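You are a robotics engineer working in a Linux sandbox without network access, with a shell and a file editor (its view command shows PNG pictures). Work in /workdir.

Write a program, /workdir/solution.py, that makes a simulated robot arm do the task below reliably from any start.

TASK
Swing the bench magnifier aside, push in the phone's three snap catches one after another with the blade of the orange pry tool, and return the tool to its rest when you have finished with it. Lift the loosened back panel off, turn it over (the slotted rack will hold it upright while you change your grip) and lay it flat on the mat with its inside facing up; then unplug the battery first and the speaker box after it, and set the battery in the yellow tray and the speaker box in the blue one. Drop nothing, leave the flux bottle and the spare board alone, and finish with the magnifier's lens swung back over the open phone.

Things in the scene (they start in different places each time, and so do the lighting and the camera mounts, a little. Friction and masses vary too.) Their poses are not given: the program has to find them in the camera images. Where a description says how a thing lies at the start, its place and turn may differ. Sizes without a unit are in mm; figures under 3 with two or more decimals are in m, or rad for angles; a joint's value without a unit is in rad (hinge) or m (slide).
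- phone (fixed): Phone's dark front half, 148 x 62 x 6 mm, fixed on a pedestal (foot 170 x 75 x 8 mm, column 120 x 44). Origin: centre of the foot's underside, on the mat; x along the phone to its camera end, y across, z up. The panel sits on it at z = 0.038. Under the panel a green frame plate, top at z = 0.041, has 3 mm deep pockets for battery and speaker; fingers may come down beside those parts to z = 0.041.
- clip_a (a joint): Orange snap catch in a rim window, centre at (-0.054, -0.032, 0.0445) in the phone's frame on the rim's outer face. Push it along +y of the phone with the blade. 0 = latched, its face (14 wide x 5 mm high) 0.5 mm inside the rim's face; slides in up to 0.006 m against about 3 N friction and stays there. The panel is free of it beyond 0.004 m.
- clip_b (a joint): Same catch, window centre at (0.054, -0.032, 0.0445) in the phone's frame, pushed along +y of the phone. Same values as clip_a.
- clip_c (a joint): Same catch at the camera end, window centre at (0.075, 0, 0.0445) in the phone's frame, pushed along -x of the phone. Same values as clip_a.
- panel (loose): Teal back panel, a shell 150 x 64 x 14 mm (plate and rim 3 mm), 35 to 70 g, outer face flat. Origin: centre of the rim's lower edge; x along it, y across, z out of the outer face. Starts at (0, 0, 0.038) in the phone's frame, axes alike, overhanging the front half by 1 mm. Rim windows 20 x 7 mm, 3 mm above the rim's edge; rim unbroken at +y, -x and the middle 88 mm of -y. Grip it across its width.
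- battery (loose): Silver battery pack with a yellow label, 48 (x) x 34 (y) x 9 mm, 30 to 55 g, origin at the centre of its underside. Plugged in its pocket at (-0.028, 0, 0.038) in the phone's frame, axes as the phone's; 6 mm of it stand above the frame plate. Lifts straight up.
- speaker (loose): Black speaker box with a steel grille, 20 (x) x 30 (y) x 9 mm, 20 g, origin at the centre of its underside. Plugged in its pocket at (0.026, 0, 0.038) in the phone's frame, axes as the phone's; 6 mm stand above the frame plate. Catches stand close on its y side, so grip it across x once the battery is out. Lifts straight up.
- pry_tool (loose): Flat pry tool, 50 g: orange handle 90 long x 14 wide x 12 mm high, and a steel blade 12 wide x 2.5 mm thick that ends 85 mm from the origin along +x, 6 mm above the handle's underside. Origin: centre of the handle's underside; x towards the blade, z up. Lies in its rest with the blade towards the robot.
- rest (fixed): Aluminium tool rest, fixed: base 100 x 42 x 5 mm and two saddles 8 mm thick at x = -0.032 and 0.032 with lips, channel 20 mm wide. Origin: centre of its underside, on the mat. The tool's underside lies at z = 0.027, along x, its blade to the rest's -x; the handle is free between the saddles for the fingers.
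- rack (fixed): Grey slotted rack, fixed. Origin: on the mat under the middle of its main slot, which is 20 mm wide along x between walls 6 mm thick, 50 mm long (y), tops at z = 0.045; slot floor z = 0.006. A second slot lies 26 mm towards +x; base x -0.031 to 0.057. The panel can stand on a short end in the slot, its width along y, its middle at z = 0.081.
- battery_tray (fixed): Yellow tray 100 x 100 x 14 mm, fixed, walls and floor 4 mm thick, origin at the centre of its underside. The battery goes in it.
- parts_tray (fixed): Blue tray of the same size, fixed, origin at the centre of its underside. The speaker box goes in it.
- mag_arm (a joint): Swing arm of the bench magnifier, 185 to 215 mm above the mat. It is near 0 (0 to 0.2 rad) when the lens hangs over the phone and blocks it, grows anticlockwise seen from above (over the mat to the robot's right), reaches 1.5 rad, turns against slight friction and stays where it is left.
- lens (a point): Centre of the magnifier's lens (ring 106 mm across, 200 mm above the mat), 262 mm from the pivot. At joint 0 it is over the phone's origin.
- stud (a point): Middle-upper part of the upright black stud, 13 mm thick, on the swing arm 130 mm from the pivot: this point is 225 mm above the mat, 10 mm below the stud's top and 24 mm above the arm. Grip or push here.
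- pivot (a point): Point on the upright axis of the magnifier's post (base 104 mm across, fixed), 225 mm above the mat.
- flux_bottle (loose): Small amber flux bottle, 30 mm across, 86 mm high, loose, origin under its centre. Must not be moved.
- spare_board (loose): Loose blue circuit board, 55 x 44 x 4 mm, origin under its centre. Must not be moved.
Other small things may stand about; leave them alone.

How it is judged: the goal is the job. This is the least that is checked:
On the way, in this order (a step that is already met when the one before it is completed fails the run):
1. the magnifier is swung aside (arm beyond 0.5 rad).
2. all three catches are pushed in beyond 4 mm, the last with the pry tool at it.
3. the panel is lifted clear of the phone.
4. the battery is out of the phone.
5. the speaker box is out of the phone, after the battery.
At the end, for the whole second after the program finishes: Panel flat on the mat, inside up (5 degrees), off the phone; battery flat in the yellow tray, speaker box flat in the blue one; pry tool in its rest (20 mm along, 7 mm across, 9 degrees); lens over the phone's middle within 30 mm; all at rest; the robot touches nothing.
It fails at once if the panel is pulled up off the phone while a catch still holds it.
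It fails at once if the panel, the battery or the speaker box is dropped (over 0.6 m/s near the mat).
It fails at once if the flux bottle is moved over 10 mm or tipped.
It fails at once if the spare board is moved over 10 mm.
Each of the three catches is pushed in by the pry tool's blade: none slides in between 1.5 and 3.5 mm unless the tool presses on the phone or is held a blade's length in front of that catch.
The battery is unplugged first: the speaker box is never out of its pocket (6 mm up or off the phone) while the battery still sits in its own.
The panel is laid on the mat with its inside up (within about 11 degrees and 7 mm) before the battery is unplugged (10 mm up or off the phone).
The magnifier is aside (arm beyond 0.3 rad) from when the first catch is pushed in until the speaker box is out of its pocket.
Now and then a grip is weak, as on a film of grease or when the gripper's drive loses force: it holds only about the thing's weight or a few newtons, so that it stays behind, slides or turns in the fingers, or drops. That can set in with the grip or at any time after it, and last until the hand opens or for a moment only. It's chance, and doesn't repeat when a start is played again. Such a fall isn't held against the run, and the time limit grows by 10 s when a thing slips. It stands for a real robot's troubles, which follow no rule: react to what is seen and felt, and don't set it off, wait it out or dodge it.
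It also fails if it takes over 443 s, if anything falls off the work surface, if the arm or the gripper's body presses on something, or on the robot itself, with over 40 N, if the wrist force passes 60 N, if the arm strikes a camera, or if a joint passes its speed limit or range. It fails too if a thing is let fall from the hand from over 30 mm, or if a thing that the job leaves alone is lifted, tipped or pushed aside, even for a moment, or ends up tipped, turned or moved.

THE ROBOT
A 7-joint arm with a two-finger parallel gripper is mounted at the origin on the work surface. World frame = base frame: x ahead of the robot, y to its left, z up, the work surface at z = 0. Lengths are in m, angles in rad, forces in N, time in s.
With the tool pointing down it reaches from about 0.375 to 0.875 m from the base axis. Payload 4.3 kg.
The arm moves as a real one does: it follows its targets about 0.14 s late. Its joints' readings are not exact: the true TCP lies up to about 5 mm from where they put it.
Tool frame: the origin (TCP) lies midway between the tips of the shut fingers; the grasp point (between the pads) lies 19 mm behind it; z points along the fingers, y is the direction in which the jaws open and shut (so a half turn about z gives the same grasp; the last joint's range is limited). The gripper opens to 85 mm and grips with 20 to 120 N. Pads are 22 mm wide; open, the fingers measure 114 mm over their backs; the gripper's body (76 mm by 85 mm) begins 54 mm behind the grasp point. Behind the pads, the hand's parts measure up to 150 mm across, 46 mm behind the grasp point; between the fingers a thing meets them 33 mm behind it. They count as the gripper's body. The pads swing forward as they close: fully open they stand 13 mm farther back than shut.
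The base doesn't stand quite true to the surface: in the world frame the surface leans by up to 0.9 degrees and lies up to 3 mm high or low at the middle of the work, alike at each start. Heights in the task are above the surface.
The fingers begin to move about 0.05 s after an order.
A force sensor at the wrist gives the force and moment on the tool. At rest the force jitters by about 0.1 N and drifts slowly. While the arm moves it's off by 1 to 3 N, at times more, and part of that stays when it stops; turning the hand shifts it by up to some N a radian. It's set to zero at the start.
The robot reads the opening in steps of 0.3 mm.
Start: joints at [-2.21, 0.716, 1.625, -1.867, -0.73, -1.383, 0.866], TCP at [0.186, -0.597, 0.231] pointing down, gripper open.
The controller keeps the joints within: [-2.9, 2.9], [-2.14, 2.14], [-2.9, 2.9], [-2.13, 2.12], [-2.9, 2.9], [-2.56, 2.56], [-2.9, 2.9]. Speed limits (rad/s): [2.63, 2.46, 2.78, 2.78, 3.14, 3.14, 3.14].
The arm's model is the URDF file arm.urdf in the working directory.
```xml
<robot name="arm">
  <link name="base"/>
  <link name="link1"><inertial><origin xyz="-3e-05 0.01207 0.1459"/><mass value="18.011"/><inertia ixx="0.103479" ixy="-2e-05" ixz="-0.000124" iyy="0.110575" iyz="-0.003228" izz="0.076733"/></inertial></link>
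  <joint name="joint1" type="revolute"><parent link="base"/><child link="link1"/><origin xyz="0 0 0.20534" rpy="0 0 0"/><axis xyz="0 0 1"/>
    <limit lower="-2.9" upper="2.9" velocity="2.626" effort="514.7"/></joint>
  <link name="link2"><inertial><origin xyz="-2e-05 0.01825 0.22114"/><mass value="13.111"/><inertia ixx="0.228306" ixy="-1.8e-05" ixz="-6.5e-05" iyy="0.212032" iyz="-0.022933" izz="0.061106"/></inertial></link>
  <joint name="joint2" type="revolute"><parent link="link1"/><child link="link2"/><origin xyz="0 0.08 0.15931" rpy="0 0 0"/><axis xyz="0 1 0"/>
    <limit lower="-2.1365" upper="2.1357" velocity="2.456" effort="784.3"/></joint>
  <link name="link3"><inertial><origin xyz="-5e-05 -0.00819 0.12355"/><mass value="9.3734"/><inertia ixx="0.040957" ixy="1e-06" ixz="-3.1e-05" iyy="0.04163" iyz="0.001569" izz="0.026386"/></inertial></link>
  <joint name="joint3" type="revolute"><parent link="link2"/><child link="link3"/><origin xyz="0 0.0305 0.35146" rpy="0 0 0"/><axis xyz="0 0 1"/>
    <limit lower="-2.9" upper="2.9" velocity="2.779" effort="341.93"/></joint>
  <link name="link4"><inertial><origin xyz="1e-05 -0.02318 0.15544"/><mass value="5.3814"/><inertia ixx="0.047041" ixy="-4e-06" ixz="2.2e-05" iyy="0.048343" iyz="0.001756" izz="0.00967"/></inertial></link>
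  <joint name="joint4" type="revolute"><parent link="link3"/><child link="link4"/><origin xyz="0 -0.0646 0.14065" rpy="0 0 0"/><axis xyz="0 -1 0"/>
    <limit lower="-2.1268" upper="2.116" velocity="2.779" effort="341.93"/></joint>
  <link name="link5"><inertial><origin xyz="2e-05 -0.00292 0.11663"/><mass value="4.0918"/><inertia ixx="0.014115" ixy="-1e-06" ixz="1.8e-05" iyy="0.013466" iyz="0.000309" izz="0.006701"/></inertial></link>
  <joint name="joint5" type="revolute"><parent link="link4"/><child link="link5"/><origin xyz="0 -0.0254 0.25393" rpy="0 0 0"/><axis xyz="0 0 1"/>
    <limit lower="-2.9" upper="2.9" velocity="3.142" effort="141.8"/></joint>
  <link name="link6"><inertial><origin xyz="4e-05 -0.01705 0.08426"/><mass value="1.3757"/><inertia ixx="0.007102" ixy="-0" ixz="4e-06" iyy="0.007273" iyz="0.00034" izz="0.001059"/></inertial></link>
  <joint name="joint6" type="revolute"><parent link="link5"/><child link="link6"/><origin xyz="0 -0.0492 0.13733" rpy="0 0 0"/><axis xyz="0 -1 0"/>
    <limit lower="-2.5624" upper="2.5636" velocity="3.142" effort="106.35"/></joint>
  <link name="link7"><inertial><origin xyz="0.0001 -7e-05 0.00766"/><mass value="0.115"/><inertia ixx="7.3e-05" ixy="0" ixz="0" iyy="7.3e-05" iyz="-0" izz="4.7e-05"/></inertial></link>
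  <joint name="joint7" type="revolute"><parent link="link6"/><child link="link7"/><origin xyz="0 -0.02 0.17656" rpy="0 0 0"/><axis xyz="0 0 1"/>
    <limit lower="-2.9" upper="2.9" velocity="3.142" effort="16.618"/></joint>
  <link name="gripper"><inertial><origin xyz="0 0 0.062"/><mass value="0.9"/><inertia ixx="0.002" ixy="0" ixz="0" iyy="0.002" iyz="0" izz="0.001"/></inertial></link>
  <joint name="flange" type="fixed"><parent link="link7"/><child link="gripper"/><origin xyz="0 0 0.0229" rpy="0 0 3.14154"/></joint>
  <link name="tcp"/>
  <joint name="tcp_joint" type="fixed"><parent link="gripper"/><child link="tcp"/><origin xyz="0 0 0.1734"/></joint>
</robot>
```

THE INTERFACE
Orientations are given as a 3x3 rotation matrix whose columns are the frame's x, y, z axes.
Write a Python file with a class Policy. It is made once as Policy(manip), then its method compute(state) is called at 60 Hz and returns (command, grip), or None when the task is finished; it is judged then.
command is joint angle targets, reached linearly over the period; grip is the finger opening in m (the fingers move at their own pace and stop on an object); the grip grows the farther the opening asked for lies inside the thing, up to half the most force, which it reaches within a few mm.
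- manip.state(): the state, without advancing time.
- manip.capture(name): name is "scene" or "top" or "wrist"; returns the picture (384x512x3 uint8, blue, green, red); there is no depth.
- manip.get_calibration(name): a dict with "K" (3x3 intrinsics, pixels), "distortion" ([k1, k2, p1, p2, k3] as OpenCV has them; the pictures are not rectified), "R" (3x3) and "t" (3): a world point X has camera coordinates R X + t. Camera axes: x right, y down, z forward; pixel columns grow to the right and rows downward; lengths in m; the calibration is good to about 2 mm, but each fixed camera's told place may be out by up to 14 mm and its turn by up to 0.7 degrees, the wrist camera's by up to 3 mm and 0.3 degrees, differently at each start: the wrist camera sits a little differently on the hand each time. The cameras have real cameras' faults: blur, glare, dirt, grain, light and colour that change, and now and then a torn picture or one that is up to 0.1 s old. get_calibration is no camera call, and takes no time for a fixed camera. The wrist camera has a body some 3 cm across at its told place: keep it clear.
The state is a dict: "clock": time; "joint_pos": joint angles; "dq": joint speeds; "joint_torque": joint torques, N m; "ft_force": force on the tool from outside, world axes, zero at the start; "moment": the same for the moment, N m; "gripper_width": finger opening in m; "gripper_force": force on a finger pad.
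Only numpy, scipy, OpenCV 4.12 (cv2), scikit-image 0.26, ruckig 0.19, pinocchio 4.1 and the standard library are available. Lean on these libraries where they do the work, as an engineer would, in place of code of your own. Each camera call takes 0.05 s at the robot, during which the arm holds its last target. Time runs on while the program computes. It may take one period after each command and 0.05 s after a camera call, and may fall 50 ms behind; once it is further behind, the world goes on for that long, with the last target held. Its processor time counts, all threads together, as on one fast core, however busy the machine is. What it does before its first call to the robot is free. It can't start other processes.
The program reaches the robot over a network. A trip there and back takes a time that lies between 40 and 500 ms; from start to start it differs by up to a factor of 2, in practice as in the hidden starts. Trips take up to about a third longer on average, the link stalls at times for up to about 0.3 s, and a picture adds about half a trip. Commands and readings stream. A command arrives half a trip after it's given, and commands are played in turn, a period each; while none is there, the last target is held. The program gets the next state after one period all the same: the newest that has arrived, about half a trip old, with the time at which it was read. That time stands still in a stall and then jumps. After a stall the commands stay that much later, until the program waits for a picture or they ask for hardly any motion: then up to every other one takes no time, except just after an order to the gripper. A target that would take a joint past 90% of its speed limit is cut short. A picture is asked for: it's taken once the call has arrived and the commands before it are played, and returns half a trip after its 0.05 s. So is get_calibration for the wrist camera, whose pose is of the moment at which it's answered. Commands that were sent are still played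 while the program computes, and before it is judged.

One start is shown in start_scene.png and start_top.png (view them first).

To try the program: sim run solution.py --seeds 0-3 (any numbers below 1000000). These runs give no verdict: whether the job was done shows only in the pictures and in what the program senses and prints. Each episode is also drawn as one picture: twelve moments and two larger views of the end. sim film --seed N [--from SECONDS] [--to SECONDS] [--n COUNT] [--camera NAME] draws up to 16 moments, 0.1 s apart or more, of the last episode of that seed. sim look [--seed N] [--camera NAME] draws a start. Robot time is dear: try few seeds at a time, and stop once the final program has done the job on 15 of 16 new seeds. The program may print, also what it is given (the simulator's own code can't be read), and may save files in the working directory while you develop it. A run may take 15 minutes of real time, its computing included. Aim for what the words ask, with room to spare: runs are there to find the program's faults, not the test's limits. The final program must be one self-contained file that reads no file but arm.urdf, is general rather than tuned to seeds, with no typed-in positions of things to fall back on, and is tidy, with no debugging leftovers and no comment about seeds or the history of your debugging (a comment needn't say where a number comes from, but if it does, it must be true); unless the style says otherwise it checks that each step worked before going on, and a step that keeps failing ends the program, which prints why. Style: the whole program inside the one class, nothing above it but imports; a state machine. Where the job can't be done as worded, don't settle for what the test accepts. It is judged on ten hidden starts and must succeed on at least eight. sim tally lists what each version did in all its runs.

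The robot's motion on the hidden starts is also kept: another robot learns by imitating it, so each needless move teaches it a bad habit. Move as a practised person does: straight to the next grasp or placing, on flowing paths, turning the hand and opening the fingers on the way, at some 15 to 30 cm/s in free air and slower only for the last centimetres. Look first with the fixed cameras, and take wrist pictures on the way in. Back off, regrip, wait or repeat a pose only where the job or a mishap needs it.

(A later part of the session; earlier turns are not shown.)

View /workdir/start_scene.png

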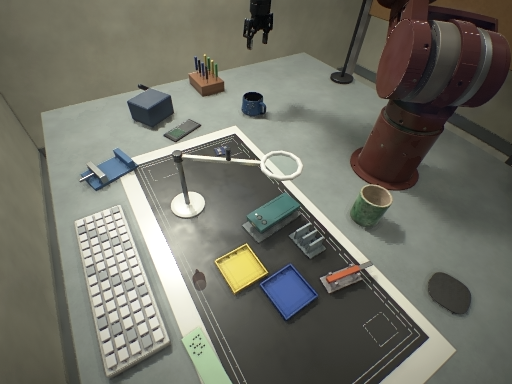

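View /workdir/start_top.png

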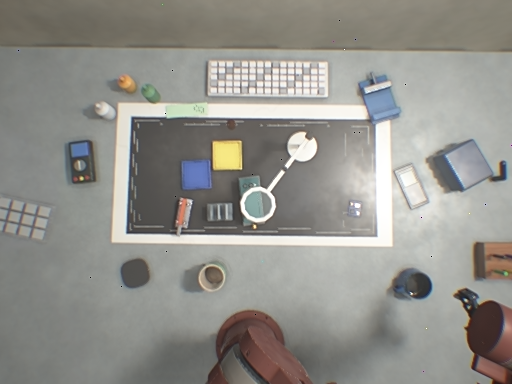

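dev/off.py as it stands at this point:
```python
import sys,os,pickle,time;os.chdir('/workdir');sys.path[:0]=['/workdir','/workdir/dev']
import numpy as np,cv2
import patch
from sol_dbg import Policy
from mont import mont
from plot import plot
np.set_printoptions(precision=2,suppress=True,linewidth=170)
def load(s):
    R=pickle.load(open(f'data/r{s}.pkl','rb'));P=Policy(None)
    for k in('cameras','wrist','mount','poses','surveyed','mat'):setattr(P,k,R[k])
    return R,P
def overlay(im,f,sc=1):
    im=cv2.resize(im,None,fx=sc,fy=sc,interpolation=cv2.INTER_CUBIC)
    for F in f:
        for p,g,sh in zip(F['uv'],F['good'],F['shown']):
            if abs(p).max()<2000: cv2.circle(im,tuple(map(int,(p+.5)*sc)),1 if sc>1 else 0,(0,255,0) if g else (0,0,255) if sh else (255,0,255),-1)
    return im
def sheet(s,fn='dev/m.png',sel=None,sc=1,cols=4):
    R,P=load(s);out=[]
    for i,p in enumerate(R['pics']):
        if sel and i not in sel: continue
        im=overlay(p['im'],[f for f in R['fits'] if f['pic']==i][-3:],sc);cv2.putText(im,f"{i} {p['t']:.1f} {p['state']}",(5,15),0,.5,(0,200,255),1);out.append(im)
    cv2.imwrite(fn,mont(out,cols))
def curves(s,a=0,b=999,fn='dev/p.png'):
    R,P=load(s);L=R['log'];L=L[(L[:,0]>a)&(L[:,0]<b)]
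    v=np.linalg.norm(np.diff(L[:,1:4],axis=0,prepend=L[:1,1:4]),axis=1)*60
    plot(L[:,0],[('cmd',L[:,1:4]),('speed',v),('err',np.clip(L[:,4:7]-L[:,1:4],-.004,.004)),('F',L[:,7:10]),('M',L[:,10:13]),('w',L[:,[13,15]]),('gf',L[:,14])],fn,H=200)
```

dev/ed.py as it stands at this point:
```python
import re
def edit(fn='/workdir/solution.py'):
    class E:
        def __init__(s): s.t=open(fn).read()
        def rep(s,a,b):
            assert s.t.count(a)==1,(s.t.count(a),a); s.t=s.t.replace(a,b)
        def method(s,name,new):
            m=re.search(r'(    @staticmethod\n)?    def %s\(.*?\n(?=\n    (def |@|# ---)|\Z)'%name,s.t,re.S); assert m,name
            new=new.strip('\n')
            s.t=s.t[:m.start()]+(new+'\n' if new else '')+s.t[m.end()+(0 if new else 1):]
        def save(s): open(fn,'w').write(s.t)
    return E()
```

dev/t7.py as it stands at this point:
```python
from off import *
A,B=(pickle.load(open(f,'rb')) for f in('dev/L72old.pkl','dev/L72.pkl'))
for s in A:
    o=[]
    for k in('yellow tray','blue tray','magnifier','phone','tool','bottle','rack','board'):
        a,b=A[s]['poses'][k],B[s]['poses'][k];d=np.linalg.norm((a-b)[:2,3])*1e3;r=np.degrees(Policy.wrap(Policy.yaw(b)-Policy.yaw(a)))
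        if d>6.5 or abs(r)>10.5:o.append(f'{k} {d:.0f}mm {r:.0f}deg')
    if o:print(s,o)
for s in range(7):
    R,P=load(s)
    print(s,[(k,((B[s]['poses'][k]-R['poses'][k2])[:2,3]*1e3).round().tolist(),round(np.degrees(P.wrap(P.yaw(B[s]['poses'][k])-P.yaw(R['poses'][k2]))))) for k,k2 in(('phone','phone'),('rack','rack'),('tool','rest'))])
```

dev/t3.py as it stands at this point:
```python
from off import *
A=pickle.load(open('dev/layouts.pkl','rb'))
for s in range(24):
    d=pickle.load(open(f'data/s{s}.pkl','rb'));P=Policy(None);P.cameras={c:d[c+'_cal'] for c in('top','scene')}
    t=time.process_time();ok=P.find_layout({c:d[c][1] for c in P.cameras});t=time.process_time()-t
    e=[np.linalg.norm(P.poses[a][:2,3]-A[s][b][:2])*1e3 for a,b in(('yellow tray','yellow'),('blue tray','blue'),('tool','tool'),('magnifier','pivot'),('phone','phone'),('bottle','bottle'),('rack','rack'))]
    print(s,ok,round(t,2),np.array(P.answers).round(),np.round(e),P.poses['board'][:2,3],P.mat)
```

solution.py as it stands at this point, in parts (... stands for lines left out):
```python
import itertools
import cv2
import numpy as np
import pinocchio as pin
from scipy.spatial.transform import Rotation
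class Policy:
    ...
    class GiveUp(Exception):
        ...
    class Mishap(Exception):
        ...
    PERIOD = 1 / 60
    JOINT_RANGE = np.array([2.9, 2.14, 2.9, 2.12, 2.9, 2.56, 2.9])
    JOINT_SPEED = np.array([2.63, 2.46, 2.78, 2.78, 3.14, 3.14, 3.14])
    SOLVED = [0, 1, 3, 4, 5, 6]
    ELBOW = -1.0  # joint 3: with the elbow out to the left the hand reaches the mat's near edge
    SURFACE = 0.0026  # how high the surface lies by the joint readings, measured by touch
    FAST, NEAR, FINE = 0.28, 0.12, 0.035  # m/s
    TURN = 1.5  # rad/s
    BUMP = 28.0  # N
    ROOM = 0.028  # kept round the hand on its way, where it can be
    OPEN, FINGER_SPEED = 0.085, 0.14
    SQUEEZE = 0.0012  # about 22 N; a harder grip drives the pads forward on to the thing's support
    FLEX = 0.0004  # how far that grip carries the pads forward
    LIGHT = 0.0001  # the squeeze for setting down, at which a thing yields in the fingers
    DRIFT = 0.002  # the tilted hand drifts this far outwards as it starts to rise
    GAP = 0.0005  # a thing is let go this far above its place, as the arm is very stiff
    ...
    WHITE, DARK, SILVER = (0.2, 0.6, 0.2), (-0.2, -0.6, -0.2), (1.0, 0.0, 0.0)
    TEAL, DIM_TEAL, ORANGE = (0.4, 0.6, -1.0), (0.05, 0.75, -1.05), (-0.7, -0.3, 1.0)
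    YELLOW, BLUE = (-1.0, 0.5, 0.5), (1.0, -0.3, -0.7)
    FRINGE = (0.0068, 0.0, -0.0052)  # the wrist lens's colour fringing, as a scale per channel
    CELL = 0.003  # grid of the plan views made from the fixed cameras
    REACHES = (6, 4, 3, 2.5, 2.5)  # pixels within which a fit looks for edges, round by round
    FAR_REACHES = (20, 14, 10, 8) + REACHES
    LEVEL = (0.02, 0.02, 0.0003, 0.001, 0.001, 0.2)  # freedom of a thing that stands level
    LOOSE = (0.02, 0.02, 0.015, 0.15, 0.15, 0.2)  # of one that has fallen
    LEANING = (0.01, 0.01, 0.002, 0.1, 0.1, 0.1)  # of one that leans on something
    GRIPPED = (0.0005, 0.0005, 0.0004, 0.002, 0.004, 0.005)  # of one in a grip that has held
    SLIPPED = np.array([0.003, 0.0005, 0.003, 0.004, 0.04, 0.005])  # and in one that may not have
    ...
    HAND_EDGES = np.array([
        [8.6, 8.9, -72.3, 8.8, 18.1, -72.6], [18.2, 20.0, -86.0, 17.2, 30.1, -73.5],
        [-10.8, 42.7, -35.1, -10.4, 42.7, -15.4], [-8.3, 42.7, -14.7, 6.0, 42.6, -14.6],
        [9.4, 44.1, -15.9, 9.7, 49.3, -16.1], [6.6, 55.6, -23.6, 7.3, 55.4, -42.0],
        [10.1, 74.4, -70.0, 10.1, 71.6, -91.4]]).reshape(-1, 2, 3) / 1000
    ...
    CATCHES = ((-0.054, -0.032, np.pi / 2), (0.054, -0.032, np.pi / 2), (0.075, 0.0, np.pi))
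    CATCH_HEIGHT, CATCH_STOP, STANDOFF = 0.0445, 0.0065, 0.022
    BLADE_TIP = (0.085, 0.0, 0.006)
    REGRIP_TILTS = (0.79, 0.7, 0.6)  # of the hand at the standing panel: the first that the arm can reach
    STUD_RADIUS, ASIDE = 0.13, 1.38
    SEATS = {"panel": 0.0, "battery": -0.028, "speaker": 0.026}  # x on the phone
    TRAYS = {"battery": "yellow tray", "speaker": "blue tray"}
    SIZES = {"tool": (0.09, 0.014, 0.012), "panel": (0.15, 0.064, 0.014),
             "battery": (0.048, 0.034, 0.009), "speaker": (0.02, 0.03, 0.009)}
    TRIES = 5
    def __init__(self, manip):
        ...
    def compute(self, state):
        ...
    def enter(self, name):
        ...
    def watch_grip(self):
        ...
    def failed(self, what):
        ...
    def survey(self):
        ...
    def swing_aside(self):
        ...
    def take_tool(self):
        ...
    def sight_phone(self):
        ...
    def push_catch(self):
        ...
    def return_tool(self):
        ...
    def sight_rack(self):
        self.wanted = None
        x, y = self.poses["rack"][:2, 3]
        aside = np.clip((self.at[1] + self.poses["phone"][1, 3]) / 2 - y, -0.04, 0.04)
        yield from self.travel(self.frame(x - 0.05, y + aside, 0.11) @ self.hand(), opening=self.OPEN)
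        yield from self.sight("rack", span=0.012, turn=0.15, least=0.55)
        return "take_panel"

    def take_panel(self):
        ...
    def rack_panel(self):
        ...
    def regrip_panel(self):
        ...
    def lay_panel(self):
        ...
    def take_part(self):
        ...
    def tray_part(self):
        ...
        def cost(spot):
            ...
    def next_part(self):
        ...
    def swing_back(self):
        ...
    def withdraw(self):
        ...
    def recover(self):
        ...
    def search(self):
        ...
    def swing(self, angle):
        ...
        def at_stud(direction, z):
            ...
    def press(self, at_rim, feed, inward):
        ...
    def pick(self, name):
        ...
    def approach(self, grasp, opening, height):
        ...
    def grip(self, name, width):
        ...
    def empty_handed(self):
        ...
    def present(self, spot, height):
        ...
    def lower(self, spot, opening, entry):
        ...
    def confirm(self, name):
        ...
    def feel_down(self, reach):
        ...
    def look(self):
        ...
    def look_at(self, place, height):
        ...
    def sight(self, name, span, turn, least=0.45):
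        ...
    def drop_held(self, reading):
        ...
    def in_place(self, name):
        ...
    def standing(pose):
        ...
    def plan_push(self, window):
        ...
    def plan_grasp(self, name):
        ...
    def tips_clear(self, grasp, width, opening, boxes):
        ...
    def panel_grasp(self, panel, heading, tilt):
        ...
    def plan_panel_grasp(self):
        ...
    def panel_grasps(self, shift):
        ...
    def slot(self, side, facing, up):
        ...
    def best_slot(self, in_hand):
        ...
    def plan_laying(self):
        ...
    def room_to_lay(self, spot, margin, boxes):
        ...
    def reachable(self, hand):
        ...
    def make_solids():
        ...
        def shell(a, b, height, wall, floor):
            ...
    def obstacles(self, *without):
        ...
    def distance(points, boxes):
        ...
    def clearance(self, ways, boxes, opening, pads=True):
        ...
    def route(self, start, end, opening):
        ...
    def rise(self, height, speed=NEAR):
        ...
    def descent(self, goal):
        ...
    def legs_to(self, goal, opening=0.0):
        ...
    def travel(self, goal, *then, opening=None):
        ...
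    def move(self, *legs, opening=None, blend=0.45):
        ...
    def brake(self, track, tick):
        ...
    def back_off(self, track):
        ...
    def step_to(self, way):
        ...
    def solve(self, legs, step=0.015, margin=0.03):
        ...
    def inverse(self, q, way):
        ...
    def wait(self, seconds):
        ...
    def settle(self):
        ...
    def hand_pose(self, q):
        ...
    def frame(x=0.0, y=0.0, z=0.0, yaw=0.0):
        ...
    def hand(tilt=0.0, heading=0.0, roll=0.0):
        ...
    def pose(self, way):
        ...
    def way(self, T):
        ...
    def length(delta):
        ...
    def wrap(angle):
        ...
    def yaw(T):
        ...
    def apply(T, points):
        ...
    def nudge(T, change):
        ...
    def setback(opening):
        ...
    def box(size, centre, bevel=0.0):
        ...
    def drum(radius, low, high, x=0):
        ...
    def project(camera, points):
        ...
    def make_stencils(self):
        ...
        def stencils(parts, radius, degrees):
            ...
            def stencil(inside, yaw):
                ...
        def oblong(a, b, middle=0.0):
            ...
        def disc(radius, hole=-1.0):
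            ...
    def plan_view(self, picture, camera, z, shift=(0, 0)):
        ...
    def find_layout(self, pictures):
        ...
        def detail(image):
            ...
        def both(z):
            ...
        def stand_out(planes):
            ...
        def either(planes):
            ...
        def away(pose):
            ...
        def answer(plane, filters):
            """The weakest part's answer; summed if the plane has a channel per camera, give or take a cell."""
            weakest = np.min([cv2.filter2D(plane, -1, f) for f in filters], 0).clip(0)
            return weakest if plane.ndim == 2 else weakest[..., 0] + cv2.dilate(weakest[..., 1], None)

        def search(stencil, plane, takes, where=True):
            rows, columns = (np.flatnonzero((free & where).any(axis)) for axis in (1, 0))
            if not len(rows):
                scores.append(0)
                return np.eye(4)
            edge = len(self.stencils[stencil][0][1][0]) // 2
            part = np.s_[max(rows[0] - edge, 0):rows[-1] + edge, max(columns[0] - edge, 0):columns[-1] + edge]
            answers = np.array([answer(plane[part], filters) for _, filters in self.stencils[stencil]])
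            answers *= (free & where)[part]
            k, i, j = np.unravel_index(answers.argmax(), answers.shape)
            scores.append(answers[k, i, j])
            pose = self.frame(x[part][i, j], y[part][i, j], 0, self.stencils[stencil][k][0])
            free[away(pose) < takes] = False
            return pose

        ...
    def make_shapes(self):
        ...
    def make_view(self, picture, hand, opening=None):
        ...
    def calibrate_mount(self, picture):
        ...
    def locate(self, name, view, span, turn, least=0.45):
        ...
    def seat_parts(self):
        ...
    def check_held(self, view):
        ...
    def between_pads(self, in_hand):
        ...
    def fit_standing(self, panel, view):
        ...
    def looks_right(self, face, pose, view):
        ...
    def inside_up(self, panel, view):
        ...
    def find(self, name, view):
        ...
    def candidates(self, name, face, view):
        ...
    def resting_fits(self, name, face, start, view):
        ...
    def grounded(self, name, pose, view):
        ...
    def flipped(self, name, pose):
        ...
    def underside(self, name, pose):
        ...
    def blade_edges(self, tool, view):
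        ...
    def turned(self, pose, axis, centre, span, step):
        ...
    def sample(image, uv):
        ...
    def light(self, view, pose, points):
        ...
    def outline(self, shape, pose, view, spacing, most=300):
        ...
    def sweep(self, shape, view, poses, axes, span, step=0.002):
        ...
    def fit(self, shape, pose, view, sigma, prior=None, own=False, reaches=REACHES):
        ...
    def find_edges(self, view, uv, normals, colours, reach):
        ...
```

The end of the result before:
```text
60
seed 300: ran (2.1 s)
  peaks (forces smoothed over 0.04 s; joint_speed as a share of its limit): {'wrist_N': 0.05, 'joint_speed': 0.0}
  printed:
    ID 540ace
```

```bash
cd /workdir/dev; export OMP_NUM_THREADS=1; cat > t23.py <<'EOF'
from off import *
src=open('solution.py').read()
a='            scores.append(answers[k, i, j])\n'
ns={};exec(src.replace(a,a+'            far=np.hypot(x[part]-x[part][i,j],y[part]-y[part][i,j])>.06;self.mg.append((answers[k,i,j],answers[k,i,j]/max((answers*far).max(),.1)))\n'),ns);P=ns['Policy'](None)
S=pickle.load(open('dev/S.pkl','rb'));A=pickle.load(open('dev/L72.pkl','rb'));q=A[0]['q']
for s in range(300,360):
    d=pickle.load(open(f'data/s{s}.pkl','rb'));S[s]=({c:d[c+'_cal'] for c in('top','scene')},{c:d[c][0] for c in('top','scene')})
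M=[];ims=[];out={};T0=time.process_time()
for s in S:
    P.mg=[];P.cameras=S[s][0];ok=P.find_layout(S[s][1]);M.append(P.mg);p=P.poses
    out[s]=dict(poses=p,mat=P.mat,cameras=P.cameras,q=q)
    if not ok:print('NOT OK',s)
    if s in A:
        for k in P.surveyed:
            d=np.hypot(*(p[k]-A[s]['poses'][k])[:2,3])*1e3
            if d>7:print(s,k,round(d))
    im=S[s][1]['top'].copy()
    for k,T in p.items():
        if k in('panel','battery','speaker','rest'):continue
        u=P.project(P.cameras['top'],P.apply(T,[[0,0,.03*(k=='rack')],[.05,0,.03*(k=='rack')]])).astype(int);cv2.line(im,tuple(u[0]),tuple(u[1]),(0,0,255),1);cv2.putText(im,k[:3],tuple(u[0]),0,.35,(0,255,0))
    im=im[105:265,105:410].copy();cv2.putText(im,str(s),(2,12),0,.5,(255,0,255))
    if s>=200: ims.append(im)
print('time',(time.process_time()-T0)/len(S))
M=np.array(M);ss=np.array(list(S))
for i,n in enumerate('yellow blue base ring phone tool bottle rack board'.split()):
    j=M[:,i,1].argsort()[:6];print(n,'min score',M[:,i,0].min().round(1),ss[j],M[j,i,1])
cv2.imwrite('dev/m.png',mont(ims[:34],6));cv2.imwrite('dev/p.png',mont(ims[34:],6));pickle.dump(out,open('dev/L136.pkl','wb'))
for s in(0,1,2,3,4,5,6,7,18,101,110,116,118,119,124,126,129,134,143,206,211,215):
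    R,_=load(s);e=lambda k:(R['poses'][k]-out[s]['poses'][k])[:2,3]*1e3
    print(s,(e('rack')-(e('rest')+e('phone'))/2).round(),round(np.degrees(P.yaw(R['poses']['rack'])-P.yaw(out[s]['poses']['rack']))),end=' ; ')
EOF
python t23.py
```

View /workdir/dev/m.png

View /workdir/dev/p.png

```text
104 rack 24
114 rack 9
136 rack 9
time 3.114001820044118
yellow min score 41.8 [359 332 303 333   0   9] [2.87 3.07 3.88 3.9  4.04 4.06]
blue min score 32.4 [146 118 321 324   8 356] [2.64 2.86 3.11 3.12 3.12 3.15]
base min score 52.6 [301  20 129 359 312 128] [1.4  1.67 1.89 1.99 2.03 2.03]
ring min score 35.0 [313 309 103 119 305 126] [4.49 4.78 4.96 5.15 5.26 5.3 ]
phone min score 10.5 [101 129  20  21 109 304] [1.42 1.82 1.93 2.41 2.43 2.46]
tool min score 10.2 [118 119 146 317 314 313] [1.11 2.54 2.56 2.61 2.63 2.9 ]
bottle min score 6.2 [359 340  15 338   0 332] [1.16 1.46 1.83 1.87 1.91 1.91]
rack min score 10.6 [321 359 333 128  10 303] [1.93 2.05 2.16 2.16 2.25 2.33]
board min score 5.2 [312 116  20 336 133 320] [1.09 1.12 1.47 1.57 1.65 1.75]
0 [-5. -6.] -3 ; 1 [-3. -1.] 3 ; 2 [0. 2.] 4 ; 3 [-4. -4.] 0 ; 4 [-6.  2.] 6 ; 5 [1. 1.] 2 ; 6 [ 2. -1.] -1 ; 7 [ 4. -8.] 1 ; 18 [ 3. -4.] -2 ; 101 [ 3. -5.] 2 ; 110 [0. 0.] 1 ; 116 [-0.  2.] 0 ; 118 [ 9. -7.] -2 ; 119 [ 4. -7.] 0 ; 124 [-4. -2.] -6 ; 126 [ 2. -6.] 1 ; 129 [ 9. -9.] 1 ; 134 [-4. -1.] 0 ; 143 [-6.  0.] -2 ; 206 [  5. -27.] 3 ; 211 [-3. -4.] 3 ; 215 [ -7. -32.] -6 ;
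```

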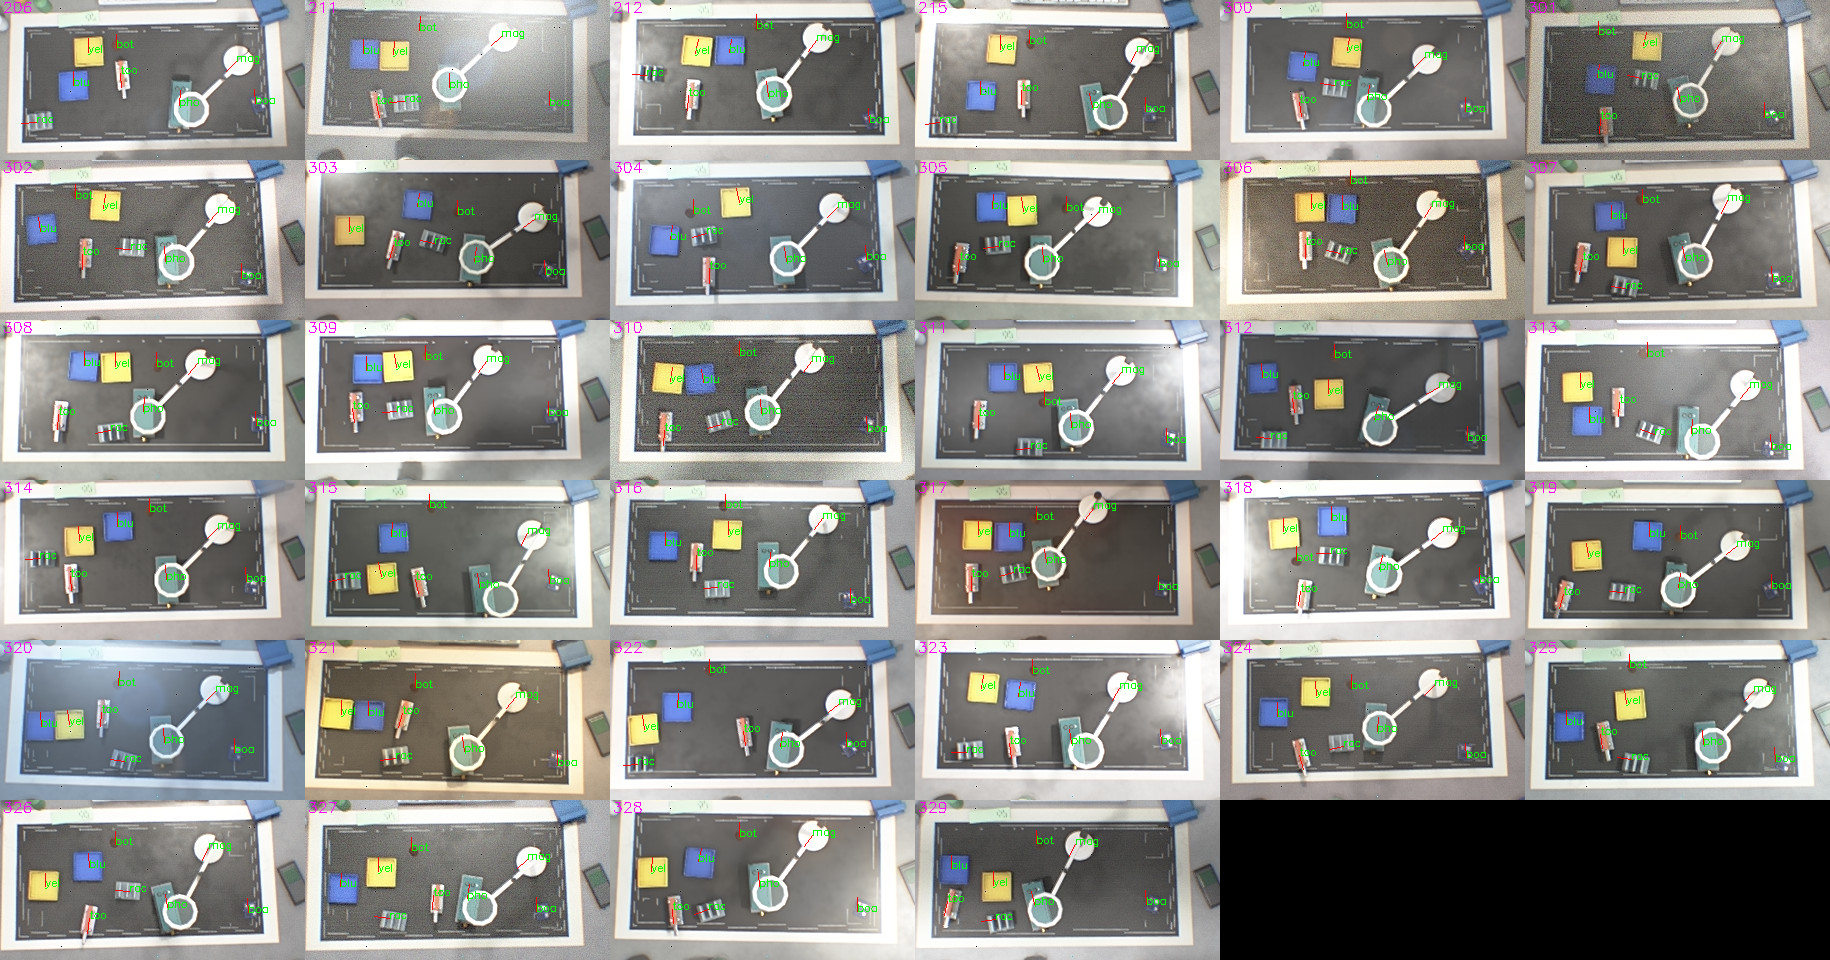

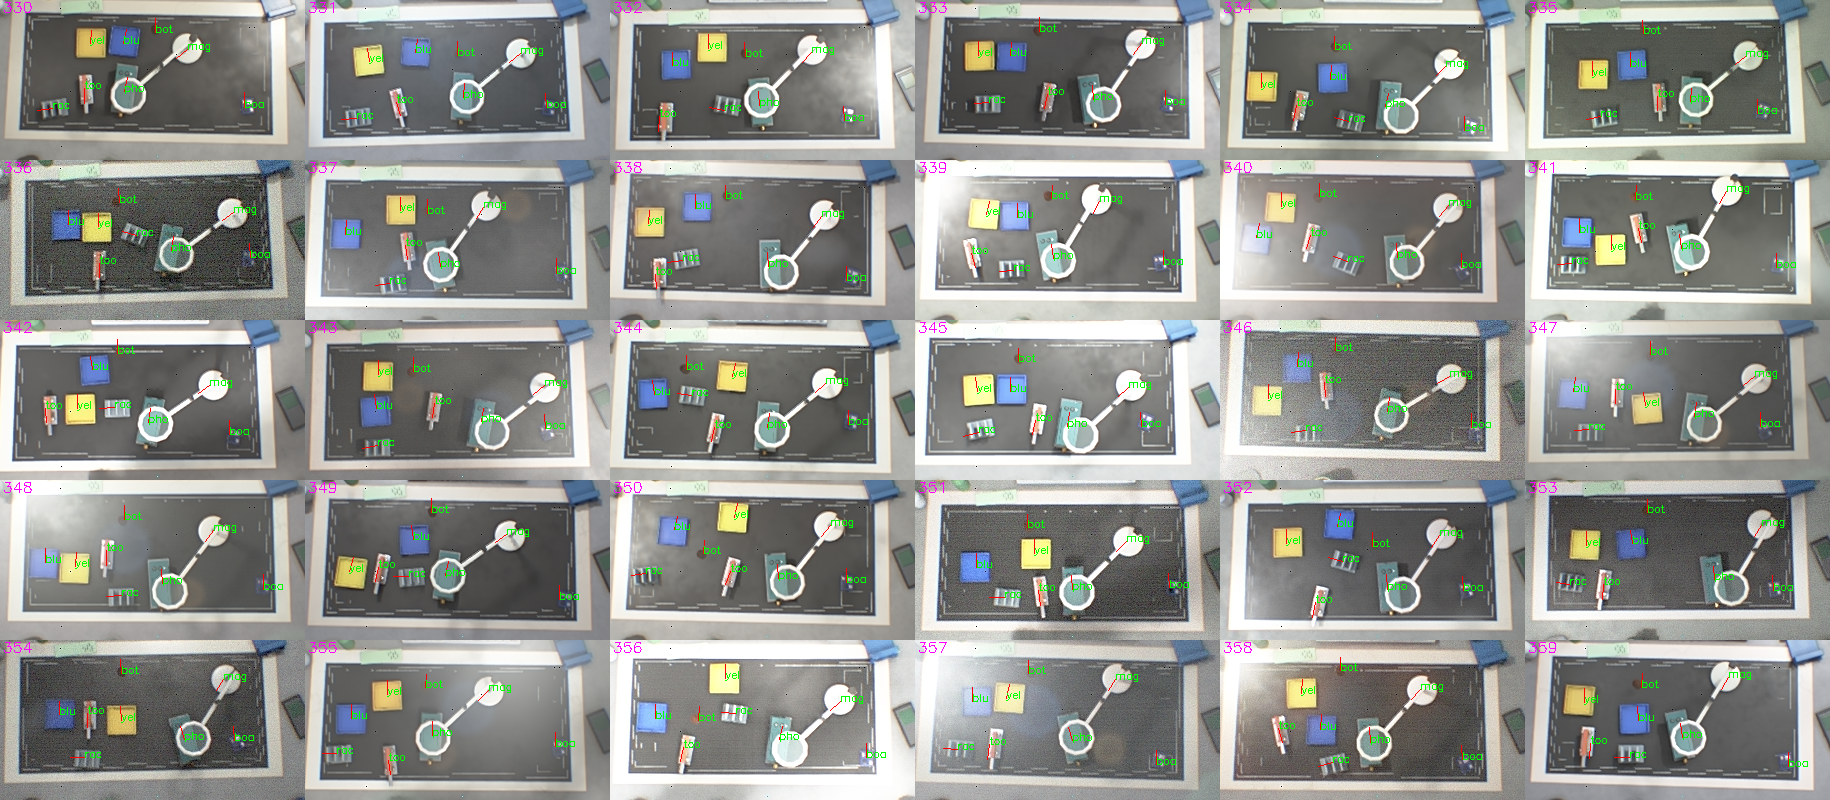

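```bash
cd /workdir/dev; export OMP_NUM_THREADS=1; cat > t24.py <<'EOF'
from off import *
import glob,re
ims=[]
for s in sorted(int(re.findall(r'r(\d+)\.pkl',f)[0]) for f in glob.glob('data/r[0-9]*.pkl')):
    R,P=load(s)
    for i,p in enumerate(R['pics']):
        if p['state']!='sight_rack' or s==212:continue
        v=P.make_view(p['im'],p['hand'],p['opening']);o=[]
        for span,d in((.012,0),(.04,0),(.04,.026),(.04,-.026)):
            P.poses=dict(p['poses']);P.poses['rack']=R['poses']['rack']@P.frame(d);P.sighted={};P.catches_left=[]
            t=time.process_time();P.locate('rack',v,span,.15,0);t=time.process_time()-t
            q=P.last['good'].sum()/max(P.last['shown'].sum(),1)
            o.append(f"{q:.2f} {((np.linalg.inv(R['poses']['rack'])@P.poses['rack'])[:2,3]*1e3).round()} {t:.2f}s |")
            if s in(206,215,134) and d==0: ims.append(overlay(p['im'],[P.last]))
        print(s,i,*o)
cv2.imwrite('dev/m.png',mont(ims,4))
S=pickle.load(open('dev/S.pkl','rb'));P.cameras=S[0][0]
import cProfile,pstats
cProfile.run('P.find_layout(S[0][1])','/tmp/p');pstats.Stats('/tmp/p').sort_stats('tottime').print_stats(5)
EOF
python t24.py; uptime
```

View /workdir/dev/m.png

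```text
0 6 0.89 [-0.  0.] 0.06s | 0.89 [-0.  0.] 0.21s | 0.89 [-0.  0.] 0.25s | 0.89 [0. 0.] 0.22s |
1 6 0.84 [0. 0.] 0.07s | 0.84 [0. 0.] 0.24s | 0.84 [0. 0.] 0.21s | 0.83 [-0.  0.] 0.18s |
2 6 0.78 [ 0. -0.] 0.03s | 0.78 [ 0. -0.] 0.10s | 0.77 [ 0. -0.] 0.10s | 0.78 [ 0. -0.] 0.10s |
3 6 0.87 [0. 0.] 0.03s | 0.87 [0. 0.] 0.10s | 0.87 [-0. -0.] 0.10s | 0.87 [ 0. -0.] 0.10s |
4 6 0.97 [-0.  0.] 0.03s | 0.97 [-0.  0.] 0.10s | 0.96 [ 0. -0.] 0.10s | 0.97 [-0. -0.] 0.10s |
5 6 0.89 [-0.  0.] 0.04s | 0.89 [-0.  0.] 0.22s | 0.89 [0. 0.] 0.21s | 0.90 [0. 0.] 0.14s |
6 6 0.83 [-0. -0.] 0.03s | 0.83 [-0. -0.] 0.11s | 0.83 [-0.  0.] 0.10s | 0.82 [-0. -0.] 0.13s |
7 6 0.94 [-0.  0.] 0.06s | 0.94 [-0.  0.] 0.21s | 0.94 [-0.  0.] 0.21s | 0.94 [-0. -0.] 0.21s |
8 6 0.78 [-0.  0.] 0.06s | 0.78 [-0.  0.] 0.21s | 0.78 [-0. -0.] 0.21s | 0.78 [ 0. -0.] 0.19s |
9 15 0.82 [ 0. -0.] 0.06s | 0.82 [ 0. -0.] 0.14s | 0.82 [ 0. -0.] 0.13s | 0.82 [ 0. -0.] 0.20s |
10 8 0.84 [ 0. -0.] 0.03s | 0.84 [ 0. -0.] 0.09s | 0.84 [0. 0.] 0.10s | 0.84 [-0.  0.] 0.10s |
13 10 0.87 [0. 0.] 0.03s | 0.87 [0. 0.] 0.10s | 0.87 [ 0. -0.] 0.10s | 0.87 [ 0. -0.] 0.11s |
18 6 0.93 [0. 0.] 0.03s | 0.93 [0. 0.] 0.10s | 0.94 [ 0. -0.] 0.10s | 0.93 [0. 0.] 0.10s |
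101 6 0.86 [0. 0.] 0.03s | 0.86 [0. 0.] 0.10s | 0.85 [ 0. -0.] 0.10s | 0.85 [-0. -0.] 0.10s |
110 9 0.83 [0. 0.] 0.03s | 0.83 [0. 0.] 0.10s | 0.82 [-0. -0.] 0.10s | 0.82 [-0. -0.] 0.11s |
116 6 0.76 [-0. -0.] 0.03s | 0.76 [-0. -0.] 0.10s | 0.76 [-0.  0.] 0.11s | 0.76 [-0.  0.] 0.10s |
118 6 0.81 [-0.  0.] 0.03s | 0.81 [-0.  0.] 0.10s | 0.81 [-0.  0.] 0.16s | 0.81 [-0.  0.] 0.14s |
119 6 0.92 [-0. -0.] 0.03s | 0.92 [-0. -0.] 0.21s | 0.92 [-0.  0.] 0.20s | 0.92 [ 0. -0.] 0.22s |
124 6 0.84 [0. 0.] 0.03s | 0.84 [0. 0.] 0.16s | 0.83 [ 0. -0.] 0.25s | 0.84 [-0. -0.] 0.20s |
126 6 0.94 [-0. -0.] 0.06s | 0.94 [-0. -0.] 0.23s | 0.94 [-0.  0.] 0.18s | 0.94 [-0. -0.] 0.21s |
129 6 0.80 [-0.  0.] 0.06s | 0.80 [-0.  0.] 0.13s | 0.80 [-0.  0.] 0.10s | 0.81 [-0.  0.] 0.10s |
134 15 0.64 [-0.  0.] 0.03s | 0.64 [-0.  0.] 0.10s | 0.64 [0. 0.] 0.10s | 0.64 [-0.  0.] 0.11s |
143 7 0.72 [-0. -0.] 0.03s | 0.72 [-0. -0.] 0.10s | 0.71 [-0. -0.] 0.09s | 0.71 [-0. -0.] 0.10s |
206 6 0.60 [-0. -0.] 0.05s | 0.83 [26. -0.] 0.15s | 0.83 [26. -0.] 0.09s | 0.60 [0. 0.] 0.10s |
211 7 0.87 [0. 0.] 0.06s | 0.87 [0. 0.] 0.17s | 0.87 [ 0. -0.] 0.20s | 0.87 [ 0. -0.] 0.20s |
215 6 0.57 [ 0. -0.] 0.06s | 0.81 [26. -0.] 0.21s | 0.81 [26. -0.] 0.17s | 0.57 [ 0. -0.] 0.20s |
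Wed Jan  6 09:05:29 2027    /tmp/p

         2460 function calls in 3.527 seconds

   Ordered by: internal time
   List reduced from 162 to 5 due to restriction <5>

   ncalls  tottime  percall  cumtime  percall filename:lineno(function)
      104    3.289    0.032    3.289    0.032 {filter2D}
      129    0.032    0.000    0.032    0.000 {method 'reduce' of 'numpy.ufunc' objects}
        7    0.030    0.004    0.039    0.006 /workdir/dev/sol_dbg.py:989(project)
        6    0.025    0.004    0.025    0.004 {GaussianBlur}
        1    0.025    0.025    0.025    0.025 {matchTemplate}


 09:05:29 up  3:01,  0 users,  load average: 0.85, 1.40, 1.89
```

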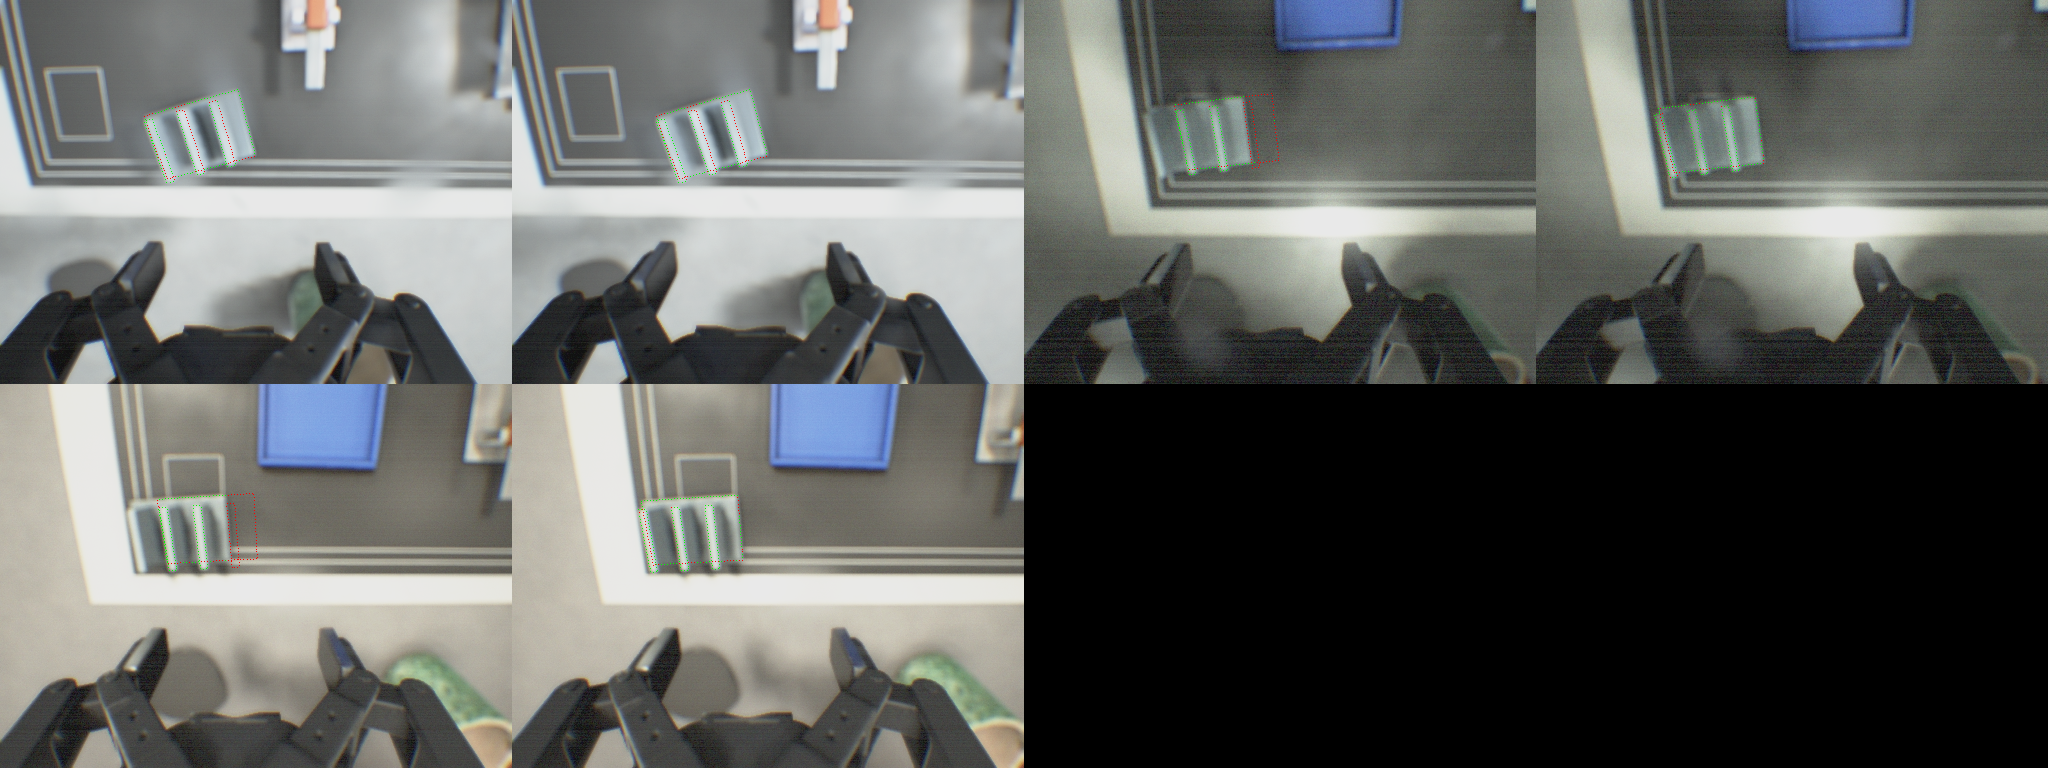

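```bash
cd /workdir/dev; export OMP_NUM_THREADS=1; python - <<'EOF'
from ed import edit
e=edit()
e.rep('''            weakest = np.min([cv2.filter2D(plane, -1, f) for f in filters], 0).clip(0)
            return weakest if plane.ndim == 2 else weakest[..., 0] + cv2.dilate(weakest[..., 1], None)
''','''            if plane.ndim == 3:
                return answer(plane[..., 0], filters) + cv2.dilate(answer(plane[..., 1], filters), None)
            return np.min([cv2.filter2D(plane, -1, f) for f in filters], 0).clip(0)
''')
e.rep('self.sight("rack", span=0.012,','self.sight("rack", span=0.036,')
e.save()
EOF
cat > t25.py <<'EOF'
from off import *
src=open('solution.py').read()
a='            scores.append(answers[k, i, j])\n'
ns={};exec(src.replace(a,a+'            far=np.hypot(x[part]-x[part][i,j],y[part]-y[part][i,j])>.06;_,u,v=np.unravel_index((answers*far).argmax(),answers.shape);self.mg.append((plane[part],(j,i),(v,u),answers.max()));self.high=high\n'),ns);P=ns['Policy'](None)
rows=[]
for s,k in eval(sys.argv[1]):
    d=pickle.load(open(f'data/s{s}.pkl','rb'));P.cameras={c:d[c+'_cal'] for c in('top','scene')};P.mg=[];t=time.process_time();P.find_layout({c:d[c][0] for c in P.cameras});print(time.process_time()-t)
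    pl,a,b,sc=P.mg[k];im=cv2.cvtColor(np.uint8(np.clip(pl*4,0,255)),cv2.COLOR_GRAY2BGR);cv2.circle(im,tuple(map(int,a)),12,(0,255,0));cv2.circle(im,tuple(map(int,b)),12,(0,0,255))
    ims=[np.uint8(np.clip(P.high[:,c].transpose(1,2,0),0,255)).copy() for c in(0,1)]+[im]
    rows.append(np.hstack([cv2.resize(i,(560,280),interpolation=cv2.INTER_CUBIC) for i in ims]))
cv2.imwrite('dev/m.png',np.vstack(rows))
EOF
python t25.py "[(118,5),(359,6),(340,6),(312,8),(116,8),(301,2)]"
```

View /workdir/dev/m.png

```text
Traceback (most recent call last):
  File "/workdir/dev/t25.py", line 7, in <module>
    d=pickle.load(open(f'data/s{s}.pkl','rb'));P.cameras={c:d[c+'_cal'] for c in('top','scene')};P.mg=[];t=time.process_time();P.find_layout({c:d[c][0] for c in P.cameras});print(time.process_time()-t)
                                                                                                                               ~~~~~~~~~~~~~^^^^^^^^^^^^^^^^^^^^^^^^^^^^^^^^
  File "<string>", line 1109, in find_layout
  File "<string>", line 1102, in search
NameError: cannot access free variable 'high' where it is not associated with a value in enclosing scope
```

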